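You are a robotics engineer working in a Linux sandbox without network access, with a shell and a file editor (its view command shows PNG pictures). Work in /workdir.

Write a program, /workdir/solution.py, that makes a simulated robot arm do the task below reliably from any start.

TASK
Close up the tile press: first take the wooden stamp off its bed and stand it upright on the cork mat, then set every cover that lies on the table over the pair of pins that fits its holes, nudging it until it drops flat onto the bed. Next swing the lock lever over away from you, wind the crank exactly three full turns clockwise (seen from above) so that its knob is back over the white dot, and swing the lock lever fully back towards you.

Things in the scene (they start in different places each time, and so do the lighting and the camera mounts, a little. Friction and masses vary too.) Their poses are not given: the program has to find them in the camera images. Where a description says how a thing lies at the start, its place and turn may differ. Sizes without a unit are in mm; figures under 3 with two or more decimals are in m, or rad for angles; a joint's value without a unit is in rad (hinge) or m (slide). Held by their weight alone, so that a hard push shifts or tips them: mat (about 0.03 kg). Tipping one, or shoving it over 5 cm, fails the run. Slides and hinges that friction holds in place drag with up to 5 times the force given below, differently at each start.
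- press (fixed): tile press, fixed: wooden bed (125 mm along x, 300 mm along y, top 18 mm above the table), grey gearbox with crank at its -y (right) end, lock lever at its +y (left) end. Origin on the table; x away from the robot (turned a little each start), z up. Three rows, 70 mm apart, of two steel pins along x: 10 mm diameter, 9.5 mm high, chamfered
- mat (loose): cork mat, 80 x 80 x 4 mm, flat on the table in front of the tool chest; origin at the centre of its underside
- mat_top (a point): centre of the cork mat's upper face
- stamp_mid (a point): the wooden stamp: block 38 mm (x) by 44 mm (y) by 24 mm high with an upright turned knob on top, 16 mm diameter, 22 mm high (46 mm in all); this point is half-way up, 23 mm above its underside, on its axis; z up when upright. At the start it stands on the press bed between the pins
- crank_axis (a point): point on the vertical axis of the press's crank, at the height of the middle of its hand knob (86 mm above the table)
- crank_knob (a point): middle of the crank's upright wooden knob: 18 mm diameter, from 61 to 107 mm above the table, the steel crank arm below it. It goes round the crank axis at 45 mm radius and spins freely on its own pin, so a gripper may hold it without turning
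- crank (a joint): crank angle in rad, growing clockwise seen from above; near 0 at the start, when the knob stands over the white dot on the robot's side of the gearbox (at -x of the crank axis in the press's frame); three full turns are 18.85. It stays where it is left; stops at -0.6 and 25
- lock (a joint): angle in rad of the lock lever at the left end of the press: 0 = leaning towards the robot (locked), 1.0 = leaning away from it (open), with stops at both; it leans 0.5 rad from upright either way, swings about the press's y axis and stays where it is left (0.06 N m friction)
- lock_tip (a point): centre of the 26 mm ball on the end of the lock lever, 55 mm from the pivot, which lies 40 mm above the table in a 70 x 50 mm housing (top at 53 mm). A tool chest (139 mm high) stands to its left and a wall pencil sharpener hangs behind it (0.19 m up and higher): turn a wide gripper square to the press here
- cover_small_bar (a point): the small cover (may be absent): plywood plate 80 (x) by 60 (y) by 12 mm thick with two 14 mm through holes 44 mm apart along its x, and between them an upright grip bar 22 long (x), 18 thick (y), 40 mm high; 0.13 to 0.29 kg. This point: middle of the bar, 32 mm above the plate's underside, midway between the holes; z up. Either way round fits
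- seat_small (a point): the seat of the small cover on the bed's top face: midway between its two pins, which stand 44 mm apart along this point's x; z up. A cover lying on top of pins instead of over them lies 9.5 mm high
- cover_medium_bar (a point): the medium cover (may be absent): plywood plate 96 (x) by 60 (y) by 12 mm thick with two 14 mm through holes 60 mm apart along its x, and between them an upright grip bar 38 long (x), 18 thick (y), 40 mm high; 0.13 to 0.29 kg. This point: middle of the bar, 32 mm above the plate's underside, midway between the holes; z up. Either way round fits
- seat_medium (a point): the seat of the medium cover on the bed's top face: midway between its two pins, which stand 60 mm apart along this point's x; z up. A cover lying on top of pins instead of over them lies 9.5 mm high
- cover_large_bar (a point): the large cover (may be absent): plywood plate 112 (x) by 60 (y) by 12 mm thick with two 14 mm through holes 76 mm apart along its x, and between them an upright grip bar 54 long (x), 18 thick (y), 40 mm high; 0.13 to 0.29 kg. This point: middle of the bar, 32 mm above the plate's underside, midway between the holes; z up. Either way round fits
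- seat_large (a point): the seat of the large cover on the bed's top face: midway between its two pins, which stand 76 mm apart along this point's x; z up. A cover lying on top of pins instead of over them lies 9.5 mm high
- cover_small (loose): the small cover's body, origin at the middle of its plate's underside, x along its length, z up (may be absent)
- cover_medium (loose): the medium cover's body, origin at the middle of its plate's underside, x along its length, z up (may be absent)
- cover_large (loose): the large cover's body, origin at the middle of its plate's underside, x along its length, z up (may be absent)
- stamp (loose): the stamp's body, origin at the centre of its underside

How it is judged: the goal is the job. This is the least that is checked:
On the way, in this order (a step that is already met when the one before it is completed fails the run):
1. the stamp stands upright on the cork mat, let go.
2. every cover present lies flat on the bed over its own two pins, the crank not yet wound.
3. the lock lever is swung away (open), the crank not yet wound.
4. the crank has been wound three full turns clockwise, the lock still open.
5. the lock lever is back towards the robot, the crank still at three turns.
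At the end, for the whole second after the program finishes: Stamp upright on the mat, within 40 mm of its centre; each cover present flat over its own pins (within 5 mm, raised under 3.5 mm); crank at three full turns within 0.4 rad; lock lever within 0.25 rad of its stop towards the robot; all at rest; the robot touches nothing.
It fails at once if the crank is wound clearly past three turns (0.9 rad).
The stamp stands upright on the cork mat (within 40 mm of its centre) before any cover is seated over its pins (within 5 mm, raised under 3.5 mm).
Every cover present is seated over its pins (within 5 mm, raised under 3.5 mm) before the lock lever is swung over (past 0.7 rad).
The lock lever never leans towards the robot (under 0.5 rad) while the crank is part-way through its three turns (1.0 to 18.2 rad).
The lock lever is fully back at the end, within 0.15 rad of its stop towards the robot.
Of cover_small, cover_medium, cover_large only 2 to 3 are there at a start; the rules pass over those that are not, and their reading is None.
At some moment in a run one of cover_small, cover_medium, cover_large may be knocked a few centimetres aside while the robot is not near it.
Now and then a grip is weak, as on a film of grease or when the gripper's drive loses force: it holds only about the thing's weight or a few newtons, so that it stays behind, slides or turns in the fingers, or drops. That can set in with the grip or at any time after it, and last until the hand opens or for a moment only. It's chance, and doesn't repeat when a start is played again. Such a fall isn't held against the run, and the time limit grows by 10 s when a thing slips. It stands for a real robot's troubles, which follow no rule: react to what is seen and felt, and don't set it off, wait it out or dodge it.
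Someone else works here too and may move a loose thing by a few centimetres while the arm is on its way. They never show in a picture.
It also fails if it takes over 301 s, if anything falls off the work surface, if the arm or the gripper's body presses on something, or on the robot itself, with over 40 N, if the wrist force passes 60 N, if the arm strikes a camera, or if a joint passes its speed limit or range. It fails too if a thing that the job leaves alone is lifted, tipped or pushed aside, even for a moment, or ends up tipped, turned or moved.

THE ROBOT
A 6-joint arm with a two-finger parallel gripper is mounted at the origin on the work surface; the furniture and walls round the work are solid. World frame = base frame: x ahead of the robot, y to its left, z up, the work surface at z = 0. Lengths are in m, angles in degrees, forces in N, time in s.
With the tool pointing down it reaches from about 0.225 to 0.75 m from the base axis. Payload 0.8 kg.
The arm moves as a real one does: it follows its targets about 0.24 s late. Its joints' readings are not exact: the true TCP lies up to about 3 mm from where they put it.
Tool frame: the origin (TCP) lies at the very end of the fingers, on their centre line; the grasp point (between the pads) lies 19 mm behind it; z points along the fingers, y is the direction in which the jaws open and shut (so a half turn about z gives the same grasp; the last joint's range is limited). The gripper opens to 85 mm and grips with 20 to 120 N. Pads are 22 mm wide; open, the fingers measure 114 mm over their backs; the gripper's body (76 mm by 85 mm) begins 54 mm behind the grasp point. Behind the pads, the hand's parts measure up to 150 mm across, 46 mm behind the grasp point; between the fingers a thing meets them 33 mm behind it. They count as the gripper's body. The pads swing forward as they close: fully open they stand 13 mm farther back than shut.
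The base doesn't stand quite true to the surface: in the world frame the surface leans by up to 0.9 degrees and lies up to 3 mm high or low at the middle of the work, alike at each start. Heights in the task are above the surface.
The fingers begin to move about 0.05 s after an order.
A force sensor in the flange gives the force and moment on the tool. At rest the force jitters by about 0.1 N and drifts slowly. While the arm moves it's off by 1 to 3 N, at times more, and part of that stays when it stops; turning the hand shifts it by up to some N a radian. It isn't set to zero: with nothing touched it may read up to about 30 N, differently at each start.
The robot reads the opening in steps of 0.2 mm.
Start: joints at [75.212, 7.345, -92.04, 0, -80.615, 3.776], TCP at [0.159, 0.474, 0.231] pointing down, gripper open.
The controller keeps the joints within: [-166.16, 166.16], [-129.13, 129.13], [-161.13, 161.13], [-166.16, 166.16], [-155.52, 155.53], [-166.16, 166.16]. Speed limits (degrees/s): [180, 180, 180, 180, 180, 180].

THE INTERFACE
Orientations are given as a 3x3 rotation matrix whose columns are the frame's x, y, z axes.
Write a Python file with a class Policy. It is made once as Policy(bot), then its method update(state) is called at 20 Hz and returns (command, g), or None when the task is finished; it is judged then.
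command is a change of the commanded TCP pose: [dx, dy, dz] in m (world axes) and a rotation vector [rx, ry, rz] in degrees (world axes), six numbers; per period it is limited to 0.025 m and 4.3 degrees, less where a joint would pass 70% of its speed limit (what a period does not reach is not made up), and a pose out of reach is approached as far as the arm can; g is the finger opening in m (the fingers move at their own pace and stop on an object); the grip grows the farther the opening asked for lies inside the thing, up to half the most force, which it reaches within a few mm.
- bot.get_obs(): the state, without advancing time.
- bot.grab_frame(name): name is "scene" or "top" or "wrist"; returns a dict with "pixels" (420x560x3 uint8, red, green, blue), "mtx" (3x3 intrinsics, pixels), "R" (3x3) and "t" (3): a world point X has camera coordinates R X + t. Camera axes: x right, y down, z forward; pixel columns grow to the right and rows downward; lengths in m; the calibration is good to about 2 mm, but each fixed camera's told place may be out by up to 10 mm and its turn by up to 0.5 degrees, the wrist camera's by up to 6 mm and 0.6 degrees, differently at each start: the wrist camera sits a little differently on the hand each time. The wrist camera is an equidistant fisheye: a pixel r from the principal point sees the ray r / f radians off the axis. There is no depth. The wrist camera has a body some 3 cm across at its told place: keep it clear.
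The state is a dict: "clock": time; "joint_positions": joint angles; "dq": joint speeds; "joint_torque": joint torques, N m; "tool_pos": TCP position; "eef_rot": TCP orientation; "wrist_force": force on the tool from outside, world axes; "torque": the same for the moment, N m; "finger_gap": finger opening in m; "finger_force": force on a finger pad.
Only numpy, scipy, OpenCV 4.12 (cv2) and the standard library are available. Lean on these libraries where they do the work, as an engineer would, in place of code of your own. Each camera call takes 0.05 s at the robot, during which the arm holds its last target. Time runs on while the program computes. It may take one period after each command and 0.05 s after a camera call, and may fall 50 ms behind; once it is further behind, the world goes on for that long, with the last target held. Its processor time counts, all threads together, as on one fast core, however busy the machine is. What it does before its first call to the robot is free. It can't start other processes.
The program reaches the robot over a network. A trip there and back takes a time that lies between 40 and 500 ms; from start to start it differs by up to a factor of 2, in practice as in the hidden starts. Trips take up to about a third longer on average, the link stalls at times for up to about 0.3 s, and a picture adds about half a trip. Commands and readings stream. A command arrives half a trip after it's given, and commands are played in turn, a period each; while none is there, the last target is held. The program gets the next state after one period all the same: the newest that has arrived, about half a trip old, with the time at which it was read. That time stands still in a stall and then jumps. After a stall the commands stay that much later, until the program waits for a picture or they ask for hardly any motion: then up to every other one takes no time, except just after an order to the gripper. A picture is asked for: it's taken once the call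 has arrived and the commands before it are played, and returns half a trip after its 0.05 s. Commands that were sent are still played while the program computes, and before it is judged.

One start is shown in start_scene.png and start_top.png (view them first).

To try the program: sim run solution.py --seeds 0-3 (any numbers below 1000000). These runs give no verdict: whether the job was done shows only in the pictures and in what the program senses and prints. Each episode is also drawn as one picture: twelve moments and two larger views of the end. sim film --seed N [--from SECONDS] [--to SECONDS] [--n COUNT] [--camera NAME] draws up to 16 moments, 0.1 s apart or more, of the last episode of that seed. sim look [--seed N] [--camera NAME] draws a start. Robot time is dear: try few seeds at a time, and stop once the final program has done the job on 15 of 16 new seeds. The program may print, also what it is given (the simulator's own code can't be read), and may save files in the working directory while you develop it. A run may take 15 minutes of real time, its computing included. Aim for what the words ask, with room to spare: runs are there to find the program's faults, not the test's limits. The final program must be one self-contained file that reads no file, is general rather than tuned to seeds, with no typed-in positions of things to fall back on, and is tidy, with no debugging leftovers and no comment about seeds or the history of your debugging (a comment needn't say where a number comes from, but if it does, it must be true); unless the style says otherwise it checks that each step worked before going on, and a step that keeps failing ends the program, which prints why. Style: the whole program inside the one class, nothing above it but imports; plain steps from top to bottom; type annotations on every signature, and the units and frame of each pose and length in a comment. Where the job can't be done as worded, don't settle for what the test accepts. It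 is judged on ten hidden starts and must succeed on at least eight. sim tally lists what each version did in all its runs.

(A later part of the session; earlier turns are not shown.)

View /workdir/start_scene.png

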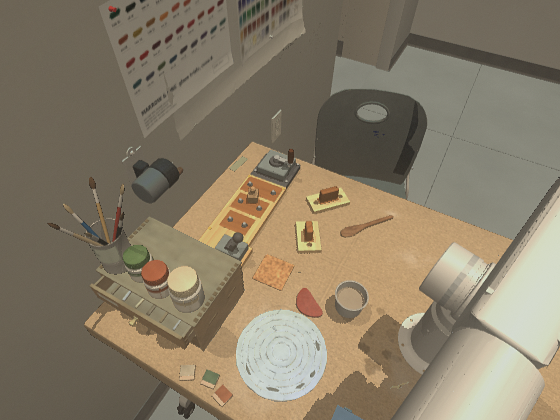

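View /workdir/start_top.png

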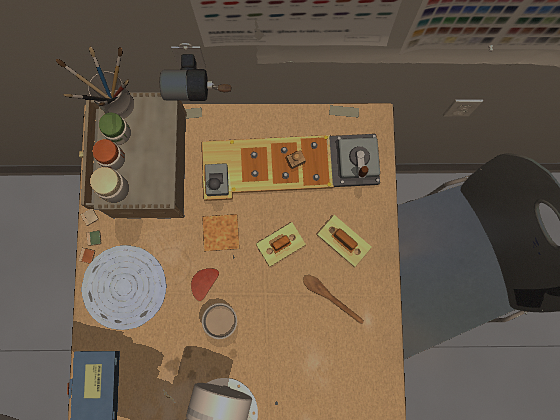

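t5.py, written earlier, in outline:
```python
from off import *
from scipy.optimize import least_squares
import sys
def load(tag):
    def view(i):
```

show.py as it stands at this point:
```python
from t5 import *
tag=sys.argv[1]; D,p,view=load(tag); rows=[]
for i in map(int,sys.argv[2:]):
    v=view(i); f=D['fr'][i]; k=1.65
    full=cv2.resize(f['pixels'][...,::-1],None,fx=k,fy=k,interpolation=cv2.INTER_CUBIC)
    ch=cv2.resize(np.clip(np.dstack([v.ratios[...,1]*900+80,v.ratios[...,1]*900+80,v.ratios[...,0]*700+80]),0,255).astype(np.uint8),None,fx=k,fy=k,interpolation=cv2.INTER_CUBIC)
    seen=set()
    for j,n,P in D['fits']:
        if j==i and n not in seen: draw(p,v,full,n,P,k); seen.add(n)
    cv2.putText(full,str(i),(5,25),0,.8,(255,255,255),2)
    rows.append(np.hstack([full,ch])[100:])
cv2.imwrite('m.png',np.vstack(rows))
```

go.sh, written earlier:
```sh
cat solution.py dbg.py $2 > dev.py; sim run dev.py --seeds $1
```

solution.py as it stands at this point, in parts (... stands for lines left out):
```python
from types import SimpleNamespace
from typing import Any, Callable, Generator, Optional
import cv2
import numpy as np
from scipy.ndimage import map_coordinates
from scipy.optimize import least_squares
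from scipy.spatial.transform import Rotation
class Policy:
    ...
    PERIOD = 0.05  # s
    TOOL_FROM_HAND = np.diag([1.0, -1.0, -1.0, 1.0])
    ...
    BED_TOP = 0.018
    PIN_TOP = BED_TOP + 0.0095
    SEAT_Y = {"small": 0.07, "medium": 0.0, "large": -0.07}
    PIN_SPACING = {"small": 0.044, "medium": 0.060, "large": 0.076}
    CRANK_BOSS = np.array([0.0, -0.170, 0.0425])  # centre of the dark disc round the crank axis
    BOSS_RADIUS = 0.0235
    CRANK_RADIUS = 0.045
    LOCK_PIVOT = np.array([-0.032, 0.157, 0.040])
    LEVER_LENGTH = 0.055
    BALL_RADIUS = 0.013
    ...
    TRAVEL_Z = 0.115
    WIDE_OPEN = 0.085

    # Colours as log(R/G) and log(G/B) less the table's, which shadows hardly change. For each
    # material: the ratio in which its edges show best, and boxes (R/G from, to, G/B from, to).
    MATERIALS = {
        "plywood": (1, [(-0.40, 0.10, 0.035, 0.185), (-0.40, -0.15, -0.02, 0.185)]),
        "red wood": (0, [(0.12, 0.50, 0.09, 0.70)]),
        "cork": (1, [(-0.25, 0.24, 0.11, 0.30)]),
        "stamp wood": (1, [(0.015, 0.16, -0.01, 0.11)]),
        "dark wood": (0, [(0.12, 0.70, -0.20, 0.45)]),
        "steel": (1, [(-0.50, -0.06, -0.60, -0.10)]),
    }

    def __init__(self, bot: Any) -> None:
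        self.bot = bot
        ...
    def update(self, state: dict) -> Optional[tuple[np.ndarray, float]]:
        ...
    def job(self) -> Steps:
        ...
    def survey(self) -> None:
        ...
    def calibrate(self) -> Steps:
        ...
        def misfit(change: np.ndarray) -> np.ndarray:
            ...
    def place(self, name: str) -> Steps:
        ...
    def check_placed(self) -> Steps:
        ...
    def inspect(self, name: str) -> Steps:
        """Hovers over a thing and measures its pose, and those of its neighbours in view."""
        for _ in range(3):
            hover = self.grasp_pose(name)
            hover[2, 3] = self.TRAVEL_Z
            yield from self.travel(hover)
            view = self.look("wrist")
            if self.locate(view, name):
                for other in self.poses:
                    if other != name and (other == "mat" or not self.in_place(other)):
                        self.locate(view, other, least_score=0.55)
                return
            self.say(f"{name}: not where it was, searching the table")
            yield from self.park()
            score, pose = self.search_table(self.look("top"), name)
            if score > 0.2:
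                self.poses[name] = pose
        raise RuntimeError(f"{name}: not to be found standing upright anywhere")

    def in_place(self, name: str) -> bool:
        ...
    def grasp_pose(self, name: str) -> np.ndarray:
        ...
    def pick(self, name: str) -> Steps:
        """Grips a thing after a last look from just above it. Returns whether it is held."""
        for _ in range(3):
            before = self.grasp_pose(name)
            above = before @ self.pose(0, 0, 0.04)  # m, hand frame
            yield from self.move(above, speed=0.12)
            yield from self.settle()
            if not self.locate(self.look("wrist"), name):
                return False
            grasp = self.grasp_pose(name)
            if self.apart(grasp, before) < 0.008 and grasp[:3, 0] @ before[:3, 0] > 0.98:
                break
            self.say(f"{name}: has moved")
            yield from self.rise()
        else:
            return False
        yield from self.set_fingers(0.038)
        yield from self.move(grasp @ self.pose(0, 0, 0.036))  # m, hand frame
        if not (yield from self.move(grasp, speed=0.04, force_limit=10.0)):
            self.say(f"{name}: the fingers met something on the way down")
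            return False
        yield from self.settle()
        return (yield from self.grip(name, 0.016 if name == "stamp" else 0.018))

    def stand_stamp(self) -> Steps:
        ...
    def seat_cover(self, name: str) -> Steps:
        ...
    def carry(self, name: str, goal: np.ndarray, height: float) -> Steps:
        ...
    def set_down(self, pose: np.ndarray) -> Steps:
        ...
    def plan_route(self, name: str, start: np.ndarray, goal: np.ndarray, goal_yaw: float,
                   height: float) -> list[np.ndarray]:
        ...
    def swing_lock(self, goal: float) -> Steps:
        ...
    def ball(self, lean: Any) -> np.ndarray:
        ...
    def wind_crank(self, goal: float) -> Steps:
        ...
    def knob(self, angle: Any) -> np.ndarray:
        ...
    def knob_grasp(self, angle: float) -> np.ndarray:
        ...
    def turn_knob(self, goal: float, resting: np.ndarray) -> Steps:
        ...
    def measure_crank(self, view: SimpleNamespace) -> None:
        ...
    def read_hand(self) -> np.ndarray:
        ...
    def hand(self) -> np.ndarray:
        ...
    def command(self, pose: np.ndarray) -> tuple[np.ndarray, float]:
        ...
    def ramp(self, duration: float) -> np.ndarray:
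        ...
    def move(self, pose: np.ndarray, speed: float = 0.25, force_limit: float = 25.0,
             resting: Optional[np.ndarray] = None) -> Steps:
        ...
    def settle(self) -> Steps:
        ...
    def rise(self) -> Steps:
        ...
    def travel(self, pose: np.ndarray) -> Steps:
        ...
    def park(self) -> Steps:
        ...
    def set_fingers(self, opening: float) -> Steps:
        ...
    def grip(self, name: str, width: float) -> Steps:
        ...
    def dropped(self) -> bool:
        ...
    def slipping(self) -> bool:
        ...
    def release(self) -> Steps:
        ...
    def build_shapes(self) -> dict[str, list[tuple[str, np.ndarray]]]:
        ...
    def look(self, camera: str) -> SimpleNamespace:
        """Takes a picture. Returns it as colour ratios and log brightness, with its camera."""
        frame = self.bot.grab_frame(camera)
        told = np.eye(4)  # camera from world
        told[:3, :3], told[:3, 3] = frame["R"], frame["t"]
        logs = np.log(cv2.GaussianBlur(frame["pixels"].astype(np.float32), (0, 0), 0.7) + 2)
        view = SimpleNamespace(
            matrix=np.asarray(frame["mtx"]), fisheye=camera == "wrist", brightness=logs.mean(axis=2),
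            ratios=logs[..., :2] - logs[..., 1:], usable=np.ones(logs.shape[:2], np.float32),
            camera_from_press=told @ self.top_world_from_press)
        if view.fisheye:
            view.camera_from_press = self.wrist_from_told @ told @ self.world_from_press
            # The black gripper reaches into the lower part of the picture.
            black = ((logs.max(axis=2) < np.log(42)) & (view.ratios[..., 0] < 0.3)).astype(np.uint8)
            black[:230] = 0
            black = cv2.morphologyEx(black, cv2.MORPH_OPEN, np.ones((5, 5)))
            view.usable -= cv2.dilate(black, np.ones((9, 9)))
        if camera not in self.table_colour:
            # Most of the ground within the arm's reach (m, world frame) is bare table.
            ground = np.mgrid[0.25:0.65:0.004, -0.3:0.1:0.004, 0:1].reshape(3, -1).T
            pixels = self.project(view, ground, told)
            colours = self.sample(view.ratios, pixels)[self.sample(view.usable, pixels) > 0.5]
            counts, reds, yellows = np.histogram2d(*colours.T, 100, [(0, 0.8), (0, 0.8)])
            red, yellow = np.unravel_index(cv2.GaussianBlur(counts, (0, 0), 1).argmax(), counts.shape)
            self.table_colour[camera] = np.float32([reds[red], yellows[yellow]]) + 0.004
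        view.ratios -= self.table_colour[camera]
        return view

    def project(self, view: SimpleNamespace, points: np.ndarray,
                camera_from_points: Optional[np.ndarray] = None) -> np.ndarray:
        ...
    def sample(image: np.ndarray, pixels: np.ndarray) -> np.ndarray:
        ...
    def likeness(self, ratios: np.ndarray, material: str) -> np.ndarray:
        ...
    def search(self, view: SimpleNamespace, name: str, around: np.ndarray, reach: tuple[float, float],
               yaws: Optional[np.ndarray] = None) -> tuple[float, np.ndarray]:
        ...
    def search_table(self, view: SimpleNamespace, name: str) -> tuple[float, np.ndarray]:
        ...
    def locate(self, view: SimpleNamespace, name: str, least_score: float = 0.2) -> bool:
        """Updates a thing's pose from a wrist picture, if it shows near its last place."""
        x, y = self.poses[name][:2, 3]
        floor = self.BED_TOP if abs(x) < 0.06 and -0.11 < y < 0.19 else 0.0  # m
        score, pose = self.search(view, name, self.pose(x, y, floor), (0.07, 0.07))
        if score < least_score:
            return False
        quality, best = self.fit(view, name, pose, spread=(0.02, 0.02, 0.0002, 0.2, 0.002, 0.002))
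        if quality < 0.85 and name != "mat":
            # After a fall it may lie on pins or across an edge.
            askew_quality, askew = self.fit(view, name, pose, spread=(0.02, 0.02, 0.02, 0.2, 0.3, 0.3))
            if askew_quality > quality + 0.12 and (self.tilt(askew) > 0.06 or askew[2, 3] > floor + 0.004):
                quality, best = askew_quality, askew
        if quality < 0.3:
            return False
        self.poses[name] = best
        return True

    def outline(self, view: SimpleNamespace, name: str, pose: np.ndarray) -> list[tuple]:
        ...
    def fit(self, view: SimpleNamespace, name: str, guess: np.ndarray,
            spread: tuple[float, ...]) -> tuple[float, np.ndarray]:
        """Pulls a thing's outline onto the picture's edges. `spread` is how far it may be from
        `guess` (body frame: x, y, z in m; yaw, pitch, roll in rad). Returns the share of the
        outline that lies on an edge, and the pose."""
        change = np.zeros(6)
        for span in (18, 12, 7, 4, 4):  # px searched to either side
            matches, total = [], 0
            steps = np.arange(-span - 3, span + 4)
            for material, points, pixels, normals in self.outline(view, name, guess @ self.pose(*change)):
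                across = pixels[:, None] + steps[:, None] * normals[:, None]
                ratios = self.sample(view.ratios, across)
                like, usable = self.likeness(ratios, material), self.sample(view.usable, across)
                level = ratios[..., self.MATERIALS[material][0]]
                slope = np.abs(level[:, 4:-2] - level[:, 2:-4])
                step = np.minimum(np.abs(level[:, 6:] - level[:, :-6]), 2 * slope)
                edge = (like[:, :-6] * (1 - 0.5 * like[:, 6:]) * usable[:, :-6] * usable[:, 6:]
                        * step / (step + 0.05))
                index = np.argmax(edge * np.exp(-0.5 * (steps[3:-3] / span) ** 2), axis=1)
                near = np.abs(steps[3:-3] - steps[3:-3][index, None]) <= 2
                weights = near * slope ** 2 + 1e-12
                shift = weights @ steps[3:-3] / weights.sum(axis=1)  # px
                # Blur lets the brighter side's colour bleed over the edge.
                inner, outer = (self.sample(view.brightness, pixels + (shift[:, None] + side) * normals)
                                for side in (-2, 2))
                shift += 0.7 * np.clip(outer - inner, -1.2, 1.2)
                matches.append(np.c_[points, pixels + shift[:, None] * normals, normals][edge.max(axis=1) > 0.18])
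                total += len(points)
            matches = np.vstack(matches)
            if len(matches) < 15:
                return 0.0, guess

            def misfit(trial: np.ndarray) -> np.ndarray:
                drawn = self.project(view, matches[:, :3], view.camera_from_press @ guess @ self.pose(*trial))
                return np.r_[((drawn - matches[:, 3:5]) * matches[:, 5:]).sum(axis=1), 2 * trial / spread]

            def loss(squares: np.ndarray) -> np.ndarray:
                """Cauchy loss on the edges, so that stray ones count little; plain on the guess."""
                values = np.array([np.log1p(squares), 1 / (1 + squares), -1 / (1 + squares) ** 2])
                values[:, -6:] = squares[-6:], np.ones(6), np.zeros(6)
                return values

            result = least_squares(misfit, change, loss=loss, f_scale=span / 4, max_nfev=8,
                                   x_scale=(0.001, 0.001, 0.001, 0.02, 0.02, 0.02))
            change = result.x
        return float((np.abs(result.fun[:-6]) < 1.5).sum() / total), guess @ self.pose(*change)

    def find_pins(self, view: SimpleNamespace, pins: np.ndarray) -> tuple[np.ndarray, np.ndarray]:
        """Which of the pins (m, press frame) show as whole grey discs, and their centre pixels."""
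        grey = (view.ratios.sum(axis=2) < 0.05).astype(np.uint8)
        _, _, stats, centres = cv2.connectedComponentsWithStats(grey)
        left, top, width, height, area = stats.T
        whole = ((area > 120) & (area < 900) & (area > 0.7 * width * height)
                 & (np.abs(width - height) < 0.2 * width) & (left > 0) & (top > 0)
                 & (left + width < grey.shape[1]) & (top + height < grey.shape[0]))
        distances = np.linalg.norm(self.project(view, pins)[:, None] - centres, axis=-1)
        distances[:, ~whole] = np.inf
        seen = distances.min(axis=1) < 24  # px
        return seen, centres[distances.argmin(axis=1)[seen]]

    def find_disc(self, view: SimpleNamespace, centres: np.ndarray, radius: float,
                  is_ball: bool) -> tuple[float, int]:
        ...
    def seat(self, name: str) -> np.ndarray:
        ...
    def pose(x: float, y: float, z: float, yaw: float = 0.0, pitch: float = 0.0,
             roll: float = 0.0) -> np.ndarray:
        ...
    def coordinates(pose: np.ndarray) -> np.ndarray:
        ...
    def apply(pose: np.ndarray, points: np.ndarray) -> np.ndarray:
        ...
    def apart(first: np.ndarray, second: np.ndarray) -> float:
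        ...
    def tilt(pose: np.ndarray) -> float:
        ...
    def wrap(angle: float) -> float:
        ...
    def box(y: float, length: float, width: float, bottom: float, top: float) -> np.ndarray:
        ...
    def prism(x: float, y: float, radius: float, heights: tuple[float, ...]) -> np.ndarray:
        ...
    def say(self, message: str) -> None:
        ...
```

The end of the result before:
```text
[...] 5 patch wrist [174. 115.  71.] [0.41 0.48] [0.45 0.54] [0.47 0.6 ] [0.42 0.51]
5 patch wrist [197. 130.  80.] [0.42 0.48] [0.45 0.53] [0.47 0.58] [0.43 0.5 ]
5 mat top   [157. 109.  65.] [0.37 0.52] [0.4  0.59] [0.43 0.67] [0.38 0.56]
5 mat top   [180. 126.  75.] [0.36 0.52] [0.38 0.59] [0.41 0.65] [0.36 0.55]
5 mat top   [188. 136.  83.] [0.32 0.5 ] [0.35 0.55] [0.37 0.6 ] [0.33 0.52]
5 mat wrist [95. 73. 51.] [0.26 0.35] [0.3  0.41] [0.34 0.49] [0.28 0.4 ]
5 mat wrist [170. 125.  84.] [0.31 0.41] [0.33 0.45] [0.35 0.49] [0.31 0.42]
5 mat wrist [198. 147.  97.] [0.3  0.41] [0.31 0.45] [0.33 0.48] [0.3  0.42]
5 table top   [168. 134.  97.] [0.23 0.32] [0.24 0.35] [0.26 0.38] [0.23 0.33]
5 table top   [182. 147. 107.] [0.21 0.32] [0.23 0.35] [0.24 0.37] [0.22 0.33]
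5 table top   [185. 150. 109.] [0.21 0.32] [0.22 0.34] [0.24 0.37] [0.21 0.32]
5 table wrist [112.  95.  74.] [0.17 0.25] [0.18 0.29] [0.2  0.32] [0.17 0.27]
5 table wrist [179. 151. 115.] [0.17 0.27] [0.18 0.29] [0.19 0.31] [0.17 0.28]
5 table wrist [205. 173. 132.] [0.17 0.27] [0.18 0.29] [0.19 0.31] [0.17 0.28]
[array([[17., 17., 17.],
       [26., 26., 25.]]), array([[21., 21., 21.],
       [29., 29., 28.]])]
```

```bash
cd /workdir; python3 - <<'E'
s=open('solution.py').read()
s=s.replace('''        logs = np.log(cv2.GaussianBlur(frame["pixels"].astype(np.float32), (0, 0), 0.7) + 2)
''','''        levels = cv2.GaussianBlur(frame["pixels"].astype(np.float32), (0, 0), 0.7)
        glare = 14 if camera == "wrist" else 0  # grey levels by which the lens washes colours out
        logs = np.log(np.maximum(levels - glare, 3))
''')
s=s.replace("((logs.max(axis=2) < np.log(42)) & (view.ratios[..., 0] < 0.3))","((levels.max(axis=2) < 42) & (view.ratios[..., 0] < 0.4))")
s=s.replace('[(-0.25, 0.24, 0.11, 0.30)]','[(-0.25, 0.24, 0.09, 0.30)]').replace('[(0.015, 0.16, -0.01, 0.11)]','[(0.012, 0.11, -0.03, 0.095)]')
s=s.replace("view.ratios.sum(axis=2) < 0.05","view.ratios.sum(axis=2) < 0.0")
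s=s.replace("shift += 0.7 *","shift += 0.6 *")
a=s.index('        for _ in range(3):\n            before'); b=s.index('        yield from self.set_fingers(0.038)')
s=s[:a]+'''        before = self.grasp_pose(name)
        yield from self.move(before @ self.pose(0, 0, 0.04), speed=0.12)  # m, hand frame
        yield from self.settle()
        seen = self.locate(self.look("wrist"), name)
        grasp = self.grasp_pose(name)
        if not seen or self.apart(grasp, before) > 0.01 or grasp[:3, 0] @ before[:3, 0] < 0.97:
            self.say(f"{name}: has moved")
            return False
'''+s[b:]
s=s.replace("spread=(0.02, 0.02, 0.0002, 0.2, 0.002, 0.002)","spread=(0.02, 0.02, 0.0008, 0.2, 0.002, 0.002)")
s=s.replace('''            if askew_quality > quality + 0.12 and (self.tilt(askew) > 0.06 or askew[2, 3] > floor + 0.004):
''','''            if askew_quality > quality + 0.12 and 0.002 < askew[2, 3] - floor < 0.035:
''')
open('solution.py','w').write(s)
E
cat > t7.py <<'E'
from t5 import *
for tag,L in ((5,(8,9,13,14,15,16)),(4,(8,9))):
    D,p,view=load(tag); p.table_colour={}; view(0); D['fr'][2]['wp']=D['fr'][2]['tp']; view(2)
    for i in L:
        v=view(i)
        for n in ('stamp','mat'):
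            print(i,n,round(p.search(v,n,p.poses[n]*np.array([[1,1,1,1]]*2+[[1,1,1,.018/p.poses[n][2,3] if i<10 and n=='stamp' else 0]]+[[1]*4]),(.07,.07))[0],2),p.locate(v,n,0),C(p.poses[n]))
E
python3 t7.py; sh go.sh 4; cat $(ls -dt data/r* | head -1)/log.txt | grep -v search
```

```text
8 stamp 0.59 True [  5.3 -31.3  17.6   1.2  -0.    0. ]
8 mat 0.67 True [-168.8  169.8   -0.7  -85.4   -0.    -0. ]
9 stamp 0.6 True [  5.5 -31.3  17.5   0.9  -0.    0. ]
9 mat 0.38 True [-168.7  169.5   -0.1  -85.5   -0.    -0. ]
13 stamp 0.48 True [-162.7  178.7   -0.2  -90.3    0.    -0. ]
13 mat 0.47 True [-168.9  166.8   -1.8  -85.6   -0.    -0. ]
14 stamp 0.67 True [-168.3  171.    -0.1    1.6   -0.    -0. ]
14 mat 0.61 True [-169.2  166.8   -2.1  -85.6   -0.    -0. ]
15 stamp 0.62 True [-167.9  170.4    0.     1.    -0.    -0. ]
15 mat 0.59 True [-168.6  166.5   -2.8  -85.6   -0.    -0. ]
16 stamp 0.61 True [-168.3  170.8    0.1    0.7   -0.    -0. ]
16 mat 0.61 True [-168.9  166.7   -2.7  -85.6   -0.    -0. ]
8 stamp 0.7 True [ -7.7 -40.   18.  -67.9   0.    0. ]
8 mat 0.8 True [-151.7  164.9   -1.3   -4.1   -0.    -0. ]
9 stamp 0.71 True [ -7.8 -40.2  17.9 -67.9   0.    0. ]
9 mat 0.63 True [-152.   164.4   -0.5   -4.6    0.    -0. ]
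seed 4: ran (152.46 s, 2.21 s of it while the program computed)
  peaks (forces smoothed over 0.04 s; joint_speed as a share of its limit): {'wrist_N': 21.61, 'joint_speed': 0.45}
  printed:
    tag 6
       0.0 s  found the press, the stamp, the mat and the covers ['small', 'medium', 'large']
      15.4 s  calibrated on 36 pin sightings, 0.13 px off
      35.2 s  stamp: in place
      49.5 s  small: has slid in the fingers or met something, setting it down
      55.9 s  small: in place
      70.3 s  medium: has slid in the fingers or met something, setting it down
      77.2 s  medium: in place
      95.0 s  large: rests on the pins, nudging it
     100.4 s  large: rests on the pins, nudging it
     103.9 s  large: in place
     111.2 s  the lock lever leans -0.50 rad
     121.5 s  the lock lever leans +0.41 rad
     131.2 s  the lock lever leans +0.41 rad
     140.8 s  the lock lever leans +0.41 rad
     150.8 s  the lock lever leans +0.41 rad
    Giving up: the lock lever does not reach its stop
seed 4 drawn, picture: /workdir/pics/film_7_4.png
1 run
0.0 #1 == found the press, the stamp, the mat and the covers ['small', 'medium', 'large']
15.4 #7 == calibrated on 36 pin sightings, 0.13 px off
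15.4 #7 cal [ 550.1 -143.9   -0.9   -5.1    0.4   -0. ] [-0.2 -2.8  5.3 -0.6  0.  -0.1]
16.7 #8 fit stamp 0.93 [  5.2 -31.3  17.6   1.1  -0.    0. ] from [  6. -30.  18.  15.   0.   0.]
16.7 #8 fit mat 0.93 [-168.9  169.7   -0.6  -85.5   -0.    -0. ] from [-170.   170.     0.   -82.5    0.     0. ]
16.7 #8 fit large 0.9 [-179.4   40.2   -0.9   -5.8    0.     0. ] from [-182.    42.     0.    -7.5    0.     0. ]
18.3 #9 fit stamp 0.85 [  5.1 -31.4  17.6   0.9  -0.   -0. ] from [  5.2 -31.3  18.   15.    0.    0. ]
18.3 #9 fit stamp 0.91 [  6.2 -31.1  14.2   0.2  -0.   -1.7] from [  5.2 -31.3  18.   15.    0.    0. ]
22.7 #10 fit stamp 0.78 [  6.  -31.7  39.2   0.8  -0.8   0.2] from [  5.1 -31.4  42.    0.9   0.   -0. ]
24.1 #11 fit stamp 0.8 [-19.6  -9.2  42.5   0.9   1.   -0.2] from [-19.7  -9.2  42.    0.9   0.    0. ]
27.6 #12 fit stamp 0.72 [-168.3  169.8   40.7    0.8   -1.2   -0. ] from [-168.9  169.7   42.     0.9    0.    -0. ]
27.6 #13 fit mat 0.88 [-168.6  167.    -1.8  -85.6   -0.    -0. ] from [-168.9  167.7    0.   -82.5    0.     0. ]
32.6 #13 stopped [-170.   167.3   30.2 -134.8    0.2    0.1] to [-170.2  167.3   28.6 -134.8    0.2    0.1]
35.2 #14 fit stamp 0.96 [-169.3  167.7   -0.     0.6   -0.    -0. ] from [-166.4  169.     0.     7.5    0.     0. ]
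35.2 #14 fit mat 0.98 [-169.   166.9   -2.1  -85.7   -0.    -0. ] from [-170.6  167.     0.   -82.5    0.     0. ]
35.2 #14 fit large 0.83 [-180.1   38.1   -0.9   -5.8   -0.    -0. ] from [-179.4   38.2    0.    -7.5    0.     0. ]
35.2 #14 fit large 0.9 [-179.9   37.4   -2.1   -5.6   -0.9   -1.6] from [-179.4   38.2    0.    -7.5    0.     0. ]
35.2 #14 == stamp: in place
37.8 #15 fit small 0.96 [-173.9  -72.5   -0.1  -72.8    0.    -0. ] from [-174.  -72.    0.  -75.    0.    0.]
37.8 #15 fit medium 0.91 [-200.3 -189.8   -0.3    8.3    0.    -0. ] from [-202.  -190.     0.     7.5    0.     0. ]
39.7 #16 fit small 0.93 [-173.8  -72.7   -0.1  -72.8    0.     0. ] from [-173.9  -70.5    0.   -75.     0.     0. ]
44.7 #17 fit small 0.91 [-173.5  -72.5   44.7  -72.8    0.4    1.5] from [-173.8  -72.7   46.   -72.8    0.     0. ]
46.8 #18 fit small 0.72 [-99.2 -21.6  46.3 -36.5   0.2   0.5] from [-99.3 -21.6  46.  -36.4   0.   -0. ]
49.5 #19 fit small 0.5 [-0.9 66.8 55.3 -0.3  6.2 -0.4] from [-0. 70. 46.  0.  0.  0.]
49.5 #19 == small: has slid in the fingers or met something, setting it down
53.2 #19 stopped [ 2.  70.3 37.9  0.4 -8.7 -2. ] to [ 1.8 70.3  8.6  0.4 -8.7 -2. ]
55.9 #20 fit small 0.39 [ 0.9 70.3 17.9 -0.6  0.   0. ] from [-0.9 70.8 18.   0.   0.   0. ]
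55.9 #20 fit small 0.27 [ 4.2 67.5 49.9 -7.1 11.6  1. ] from [-0.9 70.8 18.   0.   0.   0. ]
55.9 #20 == small: in place
58.7 #21 fit medium 0.95 [-199.5 -189.     0.1    8.1    0.     0. ] from [-200.3 -187.8    0.     7.5    0.     0. ]
60.4 #22 fit medium 0.91 [-199.3 -189.     0.     8.2    0.     0. ] from [-201.5 -189.     0.     7.5    0.     0. ]
65.3 #23 fit medium 0.88 [-199.2 -188.5   44.3    8.    -0.8    0.9] from [-199.3 -189.    46.     8.2    0.     0. ]
67.3 #24 fit medium 0.87 [-142.5 -119.6   46.7    8.1    0.8    0.5] from [-142.3 -119.4   46.     8.2    0.     0. ]
70.3 #25 fit medium 0.47 [ 3.  -2.6 62.  -0.  -0.9 -0.4] from [ 0. -0. 46. -0.  0. -0.]
70.3 #25 == medium: has slid in the fingers or met something, setting it down
74.2 #25 stopped [ 2.2  0.2 37.4  0.4 -8.  -1.4] to [ 2.   0.2  2.1  0.4 -8.  -1.4]
77.2 #26 fit medium 0.36 [ 0.2  0.3 17.7 -0.8  0.   0. ] from [-3.  -0.6 18.   0.   0.   0. ]
77.2 #26 fit medium 0.46 [-0.1  0.  34.2 -0.   7.7  2.4] from [-3.  -0.6 18.   0.   0.   0. ]
77.2 #26 == medium: in place
79.3 #27 fit large 0.94 [-179.2   39.1   -0.3   -5.9    0.    -0. ] from [-180.1   40.1    0.    -7.5    0.     0. ]
81.0 #28 fit large 0.91 [-179.    39.1   -0.4   -5.9    0.     0. ] from [-179.2   39.1    0.    -7.5    0.     0. ]
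86.0 #29 fit large 0.9 [-178.5   39.1   44.2   -6.1   -2.3    0. ] from [-179.    39.1   46.    -5.9    0.    -0. ]
88.5 #30 fit large 0.73 [-76.5 -49.   46.7  -5.8  -0.3   0.2] from [-76.7 -49.3  46.   -5.9   0.    0. ]
90.5 #31 fit large 0.59 [  6.2 -70.   45.5   0.1  -7.5   0.4] from [ -0. -70.  46.   0.   0.  -0.]
94.6 #31 stopped [  1.7 -70.8  53.2   0.1   1.7  -0.8] to [ -1.2 -70.1  42.8   0.1   2.1  -0.7]
95.0 #31 == large: rests on the pins, nudging it
100.0 #31 stopped [  4.1 -69.6  45.9   0.2   1.8  -0.7] to [  1.8 -70.1  33.8   0.1   2.1  -0.7]
100.4 #31 == large: rests on the pins, nudging it
101.1 #31 stopped [  4.2 -69.5  46.4   0.2   1.8  -0.7] to [ -4.2 -70.1  50.8   0.1   2.1  -0.7]
103.9 #32 fit large 0.67 [  0.6 -68.8  18.3  -1.    0.   -0. ] from [  1.4 -67.5  18.    0.    0.    0. ]
103.9 #32 fit large 0.68 [  5.5 -68.5  29.1  -0.8   0.6   2. ] from [  1.4 -67.5  18.    0.    0.    0. ]
103.9 #32 == large: in place
111.2 #34 disc 0.95 [-0.0584  0.157   0.0883]
111.2 #34 == the lock lever leans -0.50 rad
119.0 #34 stopped [ -1.7 157.   79.3 -90.   -0.   13.8] to [  3.2 157.   77.8 -90.    0.   14. ]
121.5 #35 disc 0.78 [-0.0101  0.157   0.0904]
121.5 #35 == the lock lever leans +0.41 rad
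128.7 #35 stopped [ -1.7 156.9  79.5 -90.   -0.1  13.8] to [  3.2 157.   77.8 -90.    0.   14. ]
131.2 #36 disc 0.78 [-0.0101  0.157   0.0904]
131.2 #36 == the lock lever leans +0.41 rad
138.4 #36 stopped [ -1.7 156.9  79.5 -90.   -0.1  13.8] to [  3.2 157.   77.8 -90.    0.   14. ]
140.8 #37 disc 0.78 [-0.0101  0.157   0.0904]
140.8 #37 == the lock lever leans +0.41 rad
148.2 #37 stopped [ -1.7 157.   79.6 -90.   -0.   13.8] to [  3.2 157.   77.8 -90.    0.   14. ]
150.8 #38 disc 0.78 [-0.0101  0.157   0.0904]
150.8 #38 == the lock lever leans +0.41 rad
```

```bash
cd /workdir; python3 show.py 6 19 20 31; cp m.png m2.png;  python3 show.py 6 17 32 35; python3 - <<'E'
from t5 import *
D,p,view=load(6); W=np.linalg.inv(D['wp'])
for st,h,g in D['log'][::2]:
    if 114.5<st['clock']<120: print(st['clock'],C(h)[:3],(p.apply(W,st['tool_pos'])*1000).round(1),round(st['finger_gap'],4),round(st['finger_force'],1),st['wrist_force'].round(1))
E
```

View /workdir/m2.png

View /workdir/m.png

```text
114.5417 [-56.  157.   78.8] [-57.9 157.   87. ] 0.036 0.0 [-10.5   2.5  -3.8]
114.6417 [-55.9 157.   78.6] [-57.3 157.   84.3] 0.036 0.0 [-10.4   2.4  -3.6]
114.7417 [-55.9 157.   78.6] [-56.8 157.   82. ] 0.036 0.0 [-11.    2.6  -4.4]
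114.8333 [-55.9 157.   78.6] [-56.4 157.   80.5] 0.036 0.0 [-10.    2.   -4.4]
114.9417 [-55.9 157.   78.6] [-56.1 157.   79.6] 0.036 0.0 [-10.5   2.3  -4.4]
115.0417 [-55.9 157.   78.6] [-56.  157.   79.2] 0.036 0.0 [-10.6   2.7  -4. ]
115.1417 [-55.7 157.   78.6] [-55.9 157.   79. ] 0.036 0.0 [-11.2   2.3  -4. ]
115.2417 [-54.5 157.   78.9] [-55.9 157.   78.9] 0.036 0.0 [-10.8   2.4  -4.2]
115.3417 [-52.4 157.   79.3] [-55.9 157.   78.9] 0.036 0.0 [-10.6   3.2  -4.4]
115.4417 [-49.5 157.   79.9] [-56.  156.9  78.5] 0.036 0.0 [-10.8   2.4  -4.1]
115.5417 [-46.7 157.   80.6] [-55.4 156.8  78.3] 0.036 0.0 [-11.4   2.   -4.1]
115.6417 [-43.8 157.   81.2] [-53.3 156.9  79. ] 0.036 0.0 [-11.    2.6  -3.7]
115.7417 [-41.  157.   81.8] [-50.9 156.8  79.7] 0.036 0.9 [-11.8   1.2  -4.4]
115.8417 [-38.1 157.   82.4] [-49.1 156.8  80. ] 0.036 1.2 [-13.7   2.6  -2.7]
115.9333 [-35.3 157.   83. ] [-46.2 156.9  80.7] 0.036 1.0 [-13.3   2.5  -3. ]
116.0417 [-32.4 157.   83.6] [-42.9 156.9  81.5] 0.036 0.9 [-13.1   2.9  -2.6]
116.1417 [-29.6 157.   84.2] [-39.9 157.   82.2] 0.036 0.8 [-13.2   2.6  -3.2]
116.2417 [-27.  157.   84.8] [-37.1 157.   82.8] 0.036 0.8 [-12.6   2.3  -2.7]
116.3333 [-25.3 157.   85.1] [-34.4 157.   83.4] 0.036 0.7 [-12.9   2.2  -3. ]
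116.4417 [-24.6 157.   85.3] [-31.4 157.   84.1] 0.036 0.7 [-12.8   2.2  -4. ]
116.5333 [-23.9 157.   85.2] [-29.  157.   84.6] 0.036 0.6 [-12.4   2.5  -3.4]
116.6333 [-22.2 157.   84.8] [-26.9 157.   85. ] 0.036 0.6 [-12.4   2.2  -3.5]
116.7417 [-19.5 157.   84.3] [-25.5 157.   85.3] 0.036 0.6 [-12.7   2.5  -3.2]
116.8417 [-16.7 157.   83.8] [-24.4 157.   85.3] 0.036 0.6 [-12.6   2.7  -3.7]
116.9417 [-13.8 157.   83.2] [-22.9 157.   85.1] 0.036 0.6 [-12.2   2.2  -3.1]
117.0417 [-10.9 157.   82.7] [-20.7 157.   84.8] 0.036 0.6 [-12.2   2.4  -2.9]
117.1417 [ -8.  157.   82.2] [-18.2 157.   84.3] 0.036 0.6 [-12.2   2.   -3.1]
117.2417 [ -5.9 157.   81.7] [-15.5 157.   83.8] 0.036 0.5 [-11.7   2.   -3.2]
117.3333 [ -4.7 157.   81.5] [-12.9 157.   83.3] 0.036 0.5 [-12.    2.2  -3.2]
117.4417 [ -4.4 157.   81.5] [ -9.9 157.   82.7] 0.036 0.5 [-12.5   2.7  -3.5]
117.5417 [ -4.2 157.   81.4] [ -7.6 157.   82.3] 0.036 0.5 [-12.1   2.3  -3.2]
117.6333 [ -3.9 157.   81.2] [ -6.1 157.   82. ] 0.036 0.5 [-11.6   2.4  -3.6]
117.7417 [ -3.5 157.   81. ] [ -5.2 157.   81.8] 0.036 0.5 [-11.9   2.   -2.9]
117.8417 [ -3.  157.   80.8] [ -4.6 157.   81.7] 0.036 0.5 [-12.1   2.4  -3.9]
117.9417 [ -2.6 157.   80.6] [ -4.2 157.   81.5] 0.036 0.5 [-11.9   2.6  -3.4]
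118.0417 [ -2.1 157.   80.4] [ -3.8 157.   81.4] 0.036 0.4 [-12.    2.1  -3.5]
118.1417 [ -1.7 157.   80.1] [ -3.4 157.   81.1] 0.036 0.4 [-11.8   2.1  -3.8]
118.2083 [ -1.3 157.   79.9] [ -3.2 157.   81. ] 0.036 0.4 [-11.7   2.1  -3.3]
118.3333 [ -0.8 157.   79.7] [ -2.7 157.   80.7] 0.036 0.5 [-11.8   2.5  -3.2]
118.4333 [ -0.4 157.   79.5] [ -2.2 157.   80.5] 0.036 1.0 [-13.5   2.4  -2.3]
118.5417 [  0.1 157.   79.3] [ -2.  157.   80.1] 0.036 1.6 [-15.1   2.3  -1.8]
118.6417 [  0.5 157.   79.1] [ -1.9 157.   79.8] 0.036 2.8 [-17.6   2.2  -0.3]
118.7417 [  0.9 157.   78.9] [ -1.8 157.   79.5] 0.036 3.6 [-19.1   2.4   1.7]
118.8417 [  1.4 157.   78.7] [ -1.7 157.   79.3] 0.036 4.6 [-21.    2.6   4.4]
118.9417 [ -0.2 157.   79. ] [ -1.6 157.   79.2] 0.036 5.7 [-23.    3.    5.6]
119.0417 [ -1.7 157.   79.3] [ -1.5 157.   79.1] 0.036 6.9 [-24.7   3.2   8. ]
119.1417 [ -1.7 157.   79.3] [ -1.5 157.   79. ] 0.036 6.8 [-24.6   2.7   7.7]
119.2417 [ -1.7 157.   79.3] [ -1.5 157.   79. ] 0.036 6.0 [-23.    3.4   6.4]
119.3333 [ -1.7 157.   79.3] [ -1.6 156.9  79.1] 0.036 5.1 [-20.9   3.1   2.8]
119.4417 [ -2.5 157.   79.3] [ -1.7 156.9  79.2] 0.036 4.0 [-18.2   3.1   0.9]
119.5333 [ -4.2 157.   79.3] [ -1.7 156.9  79.2] 0.036 3.4 [-17.    3.4  -0. ]
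119.6417 [ -5.8 157.   79.3] [ -1.8 156.9  79.2] 0.036 2.8 [-15.7   3.1  -0.9]
119.7417 [ -7.1 157.   81.2] [ -1.9 156.9  79.3] 0.036 1.5 [-13.2   3.2  -3.1]
119.8417 [ -9.4 157.   90.7] [ -2.4 156.7  79.6] 0.036 0.0 [-9.8  2.5 -4.4]
119.9417 [-12.2 157.  102. ] [ -4.  156.5  79.9] 0.036 0.0 [-10.7   2.3  -4.6]
```

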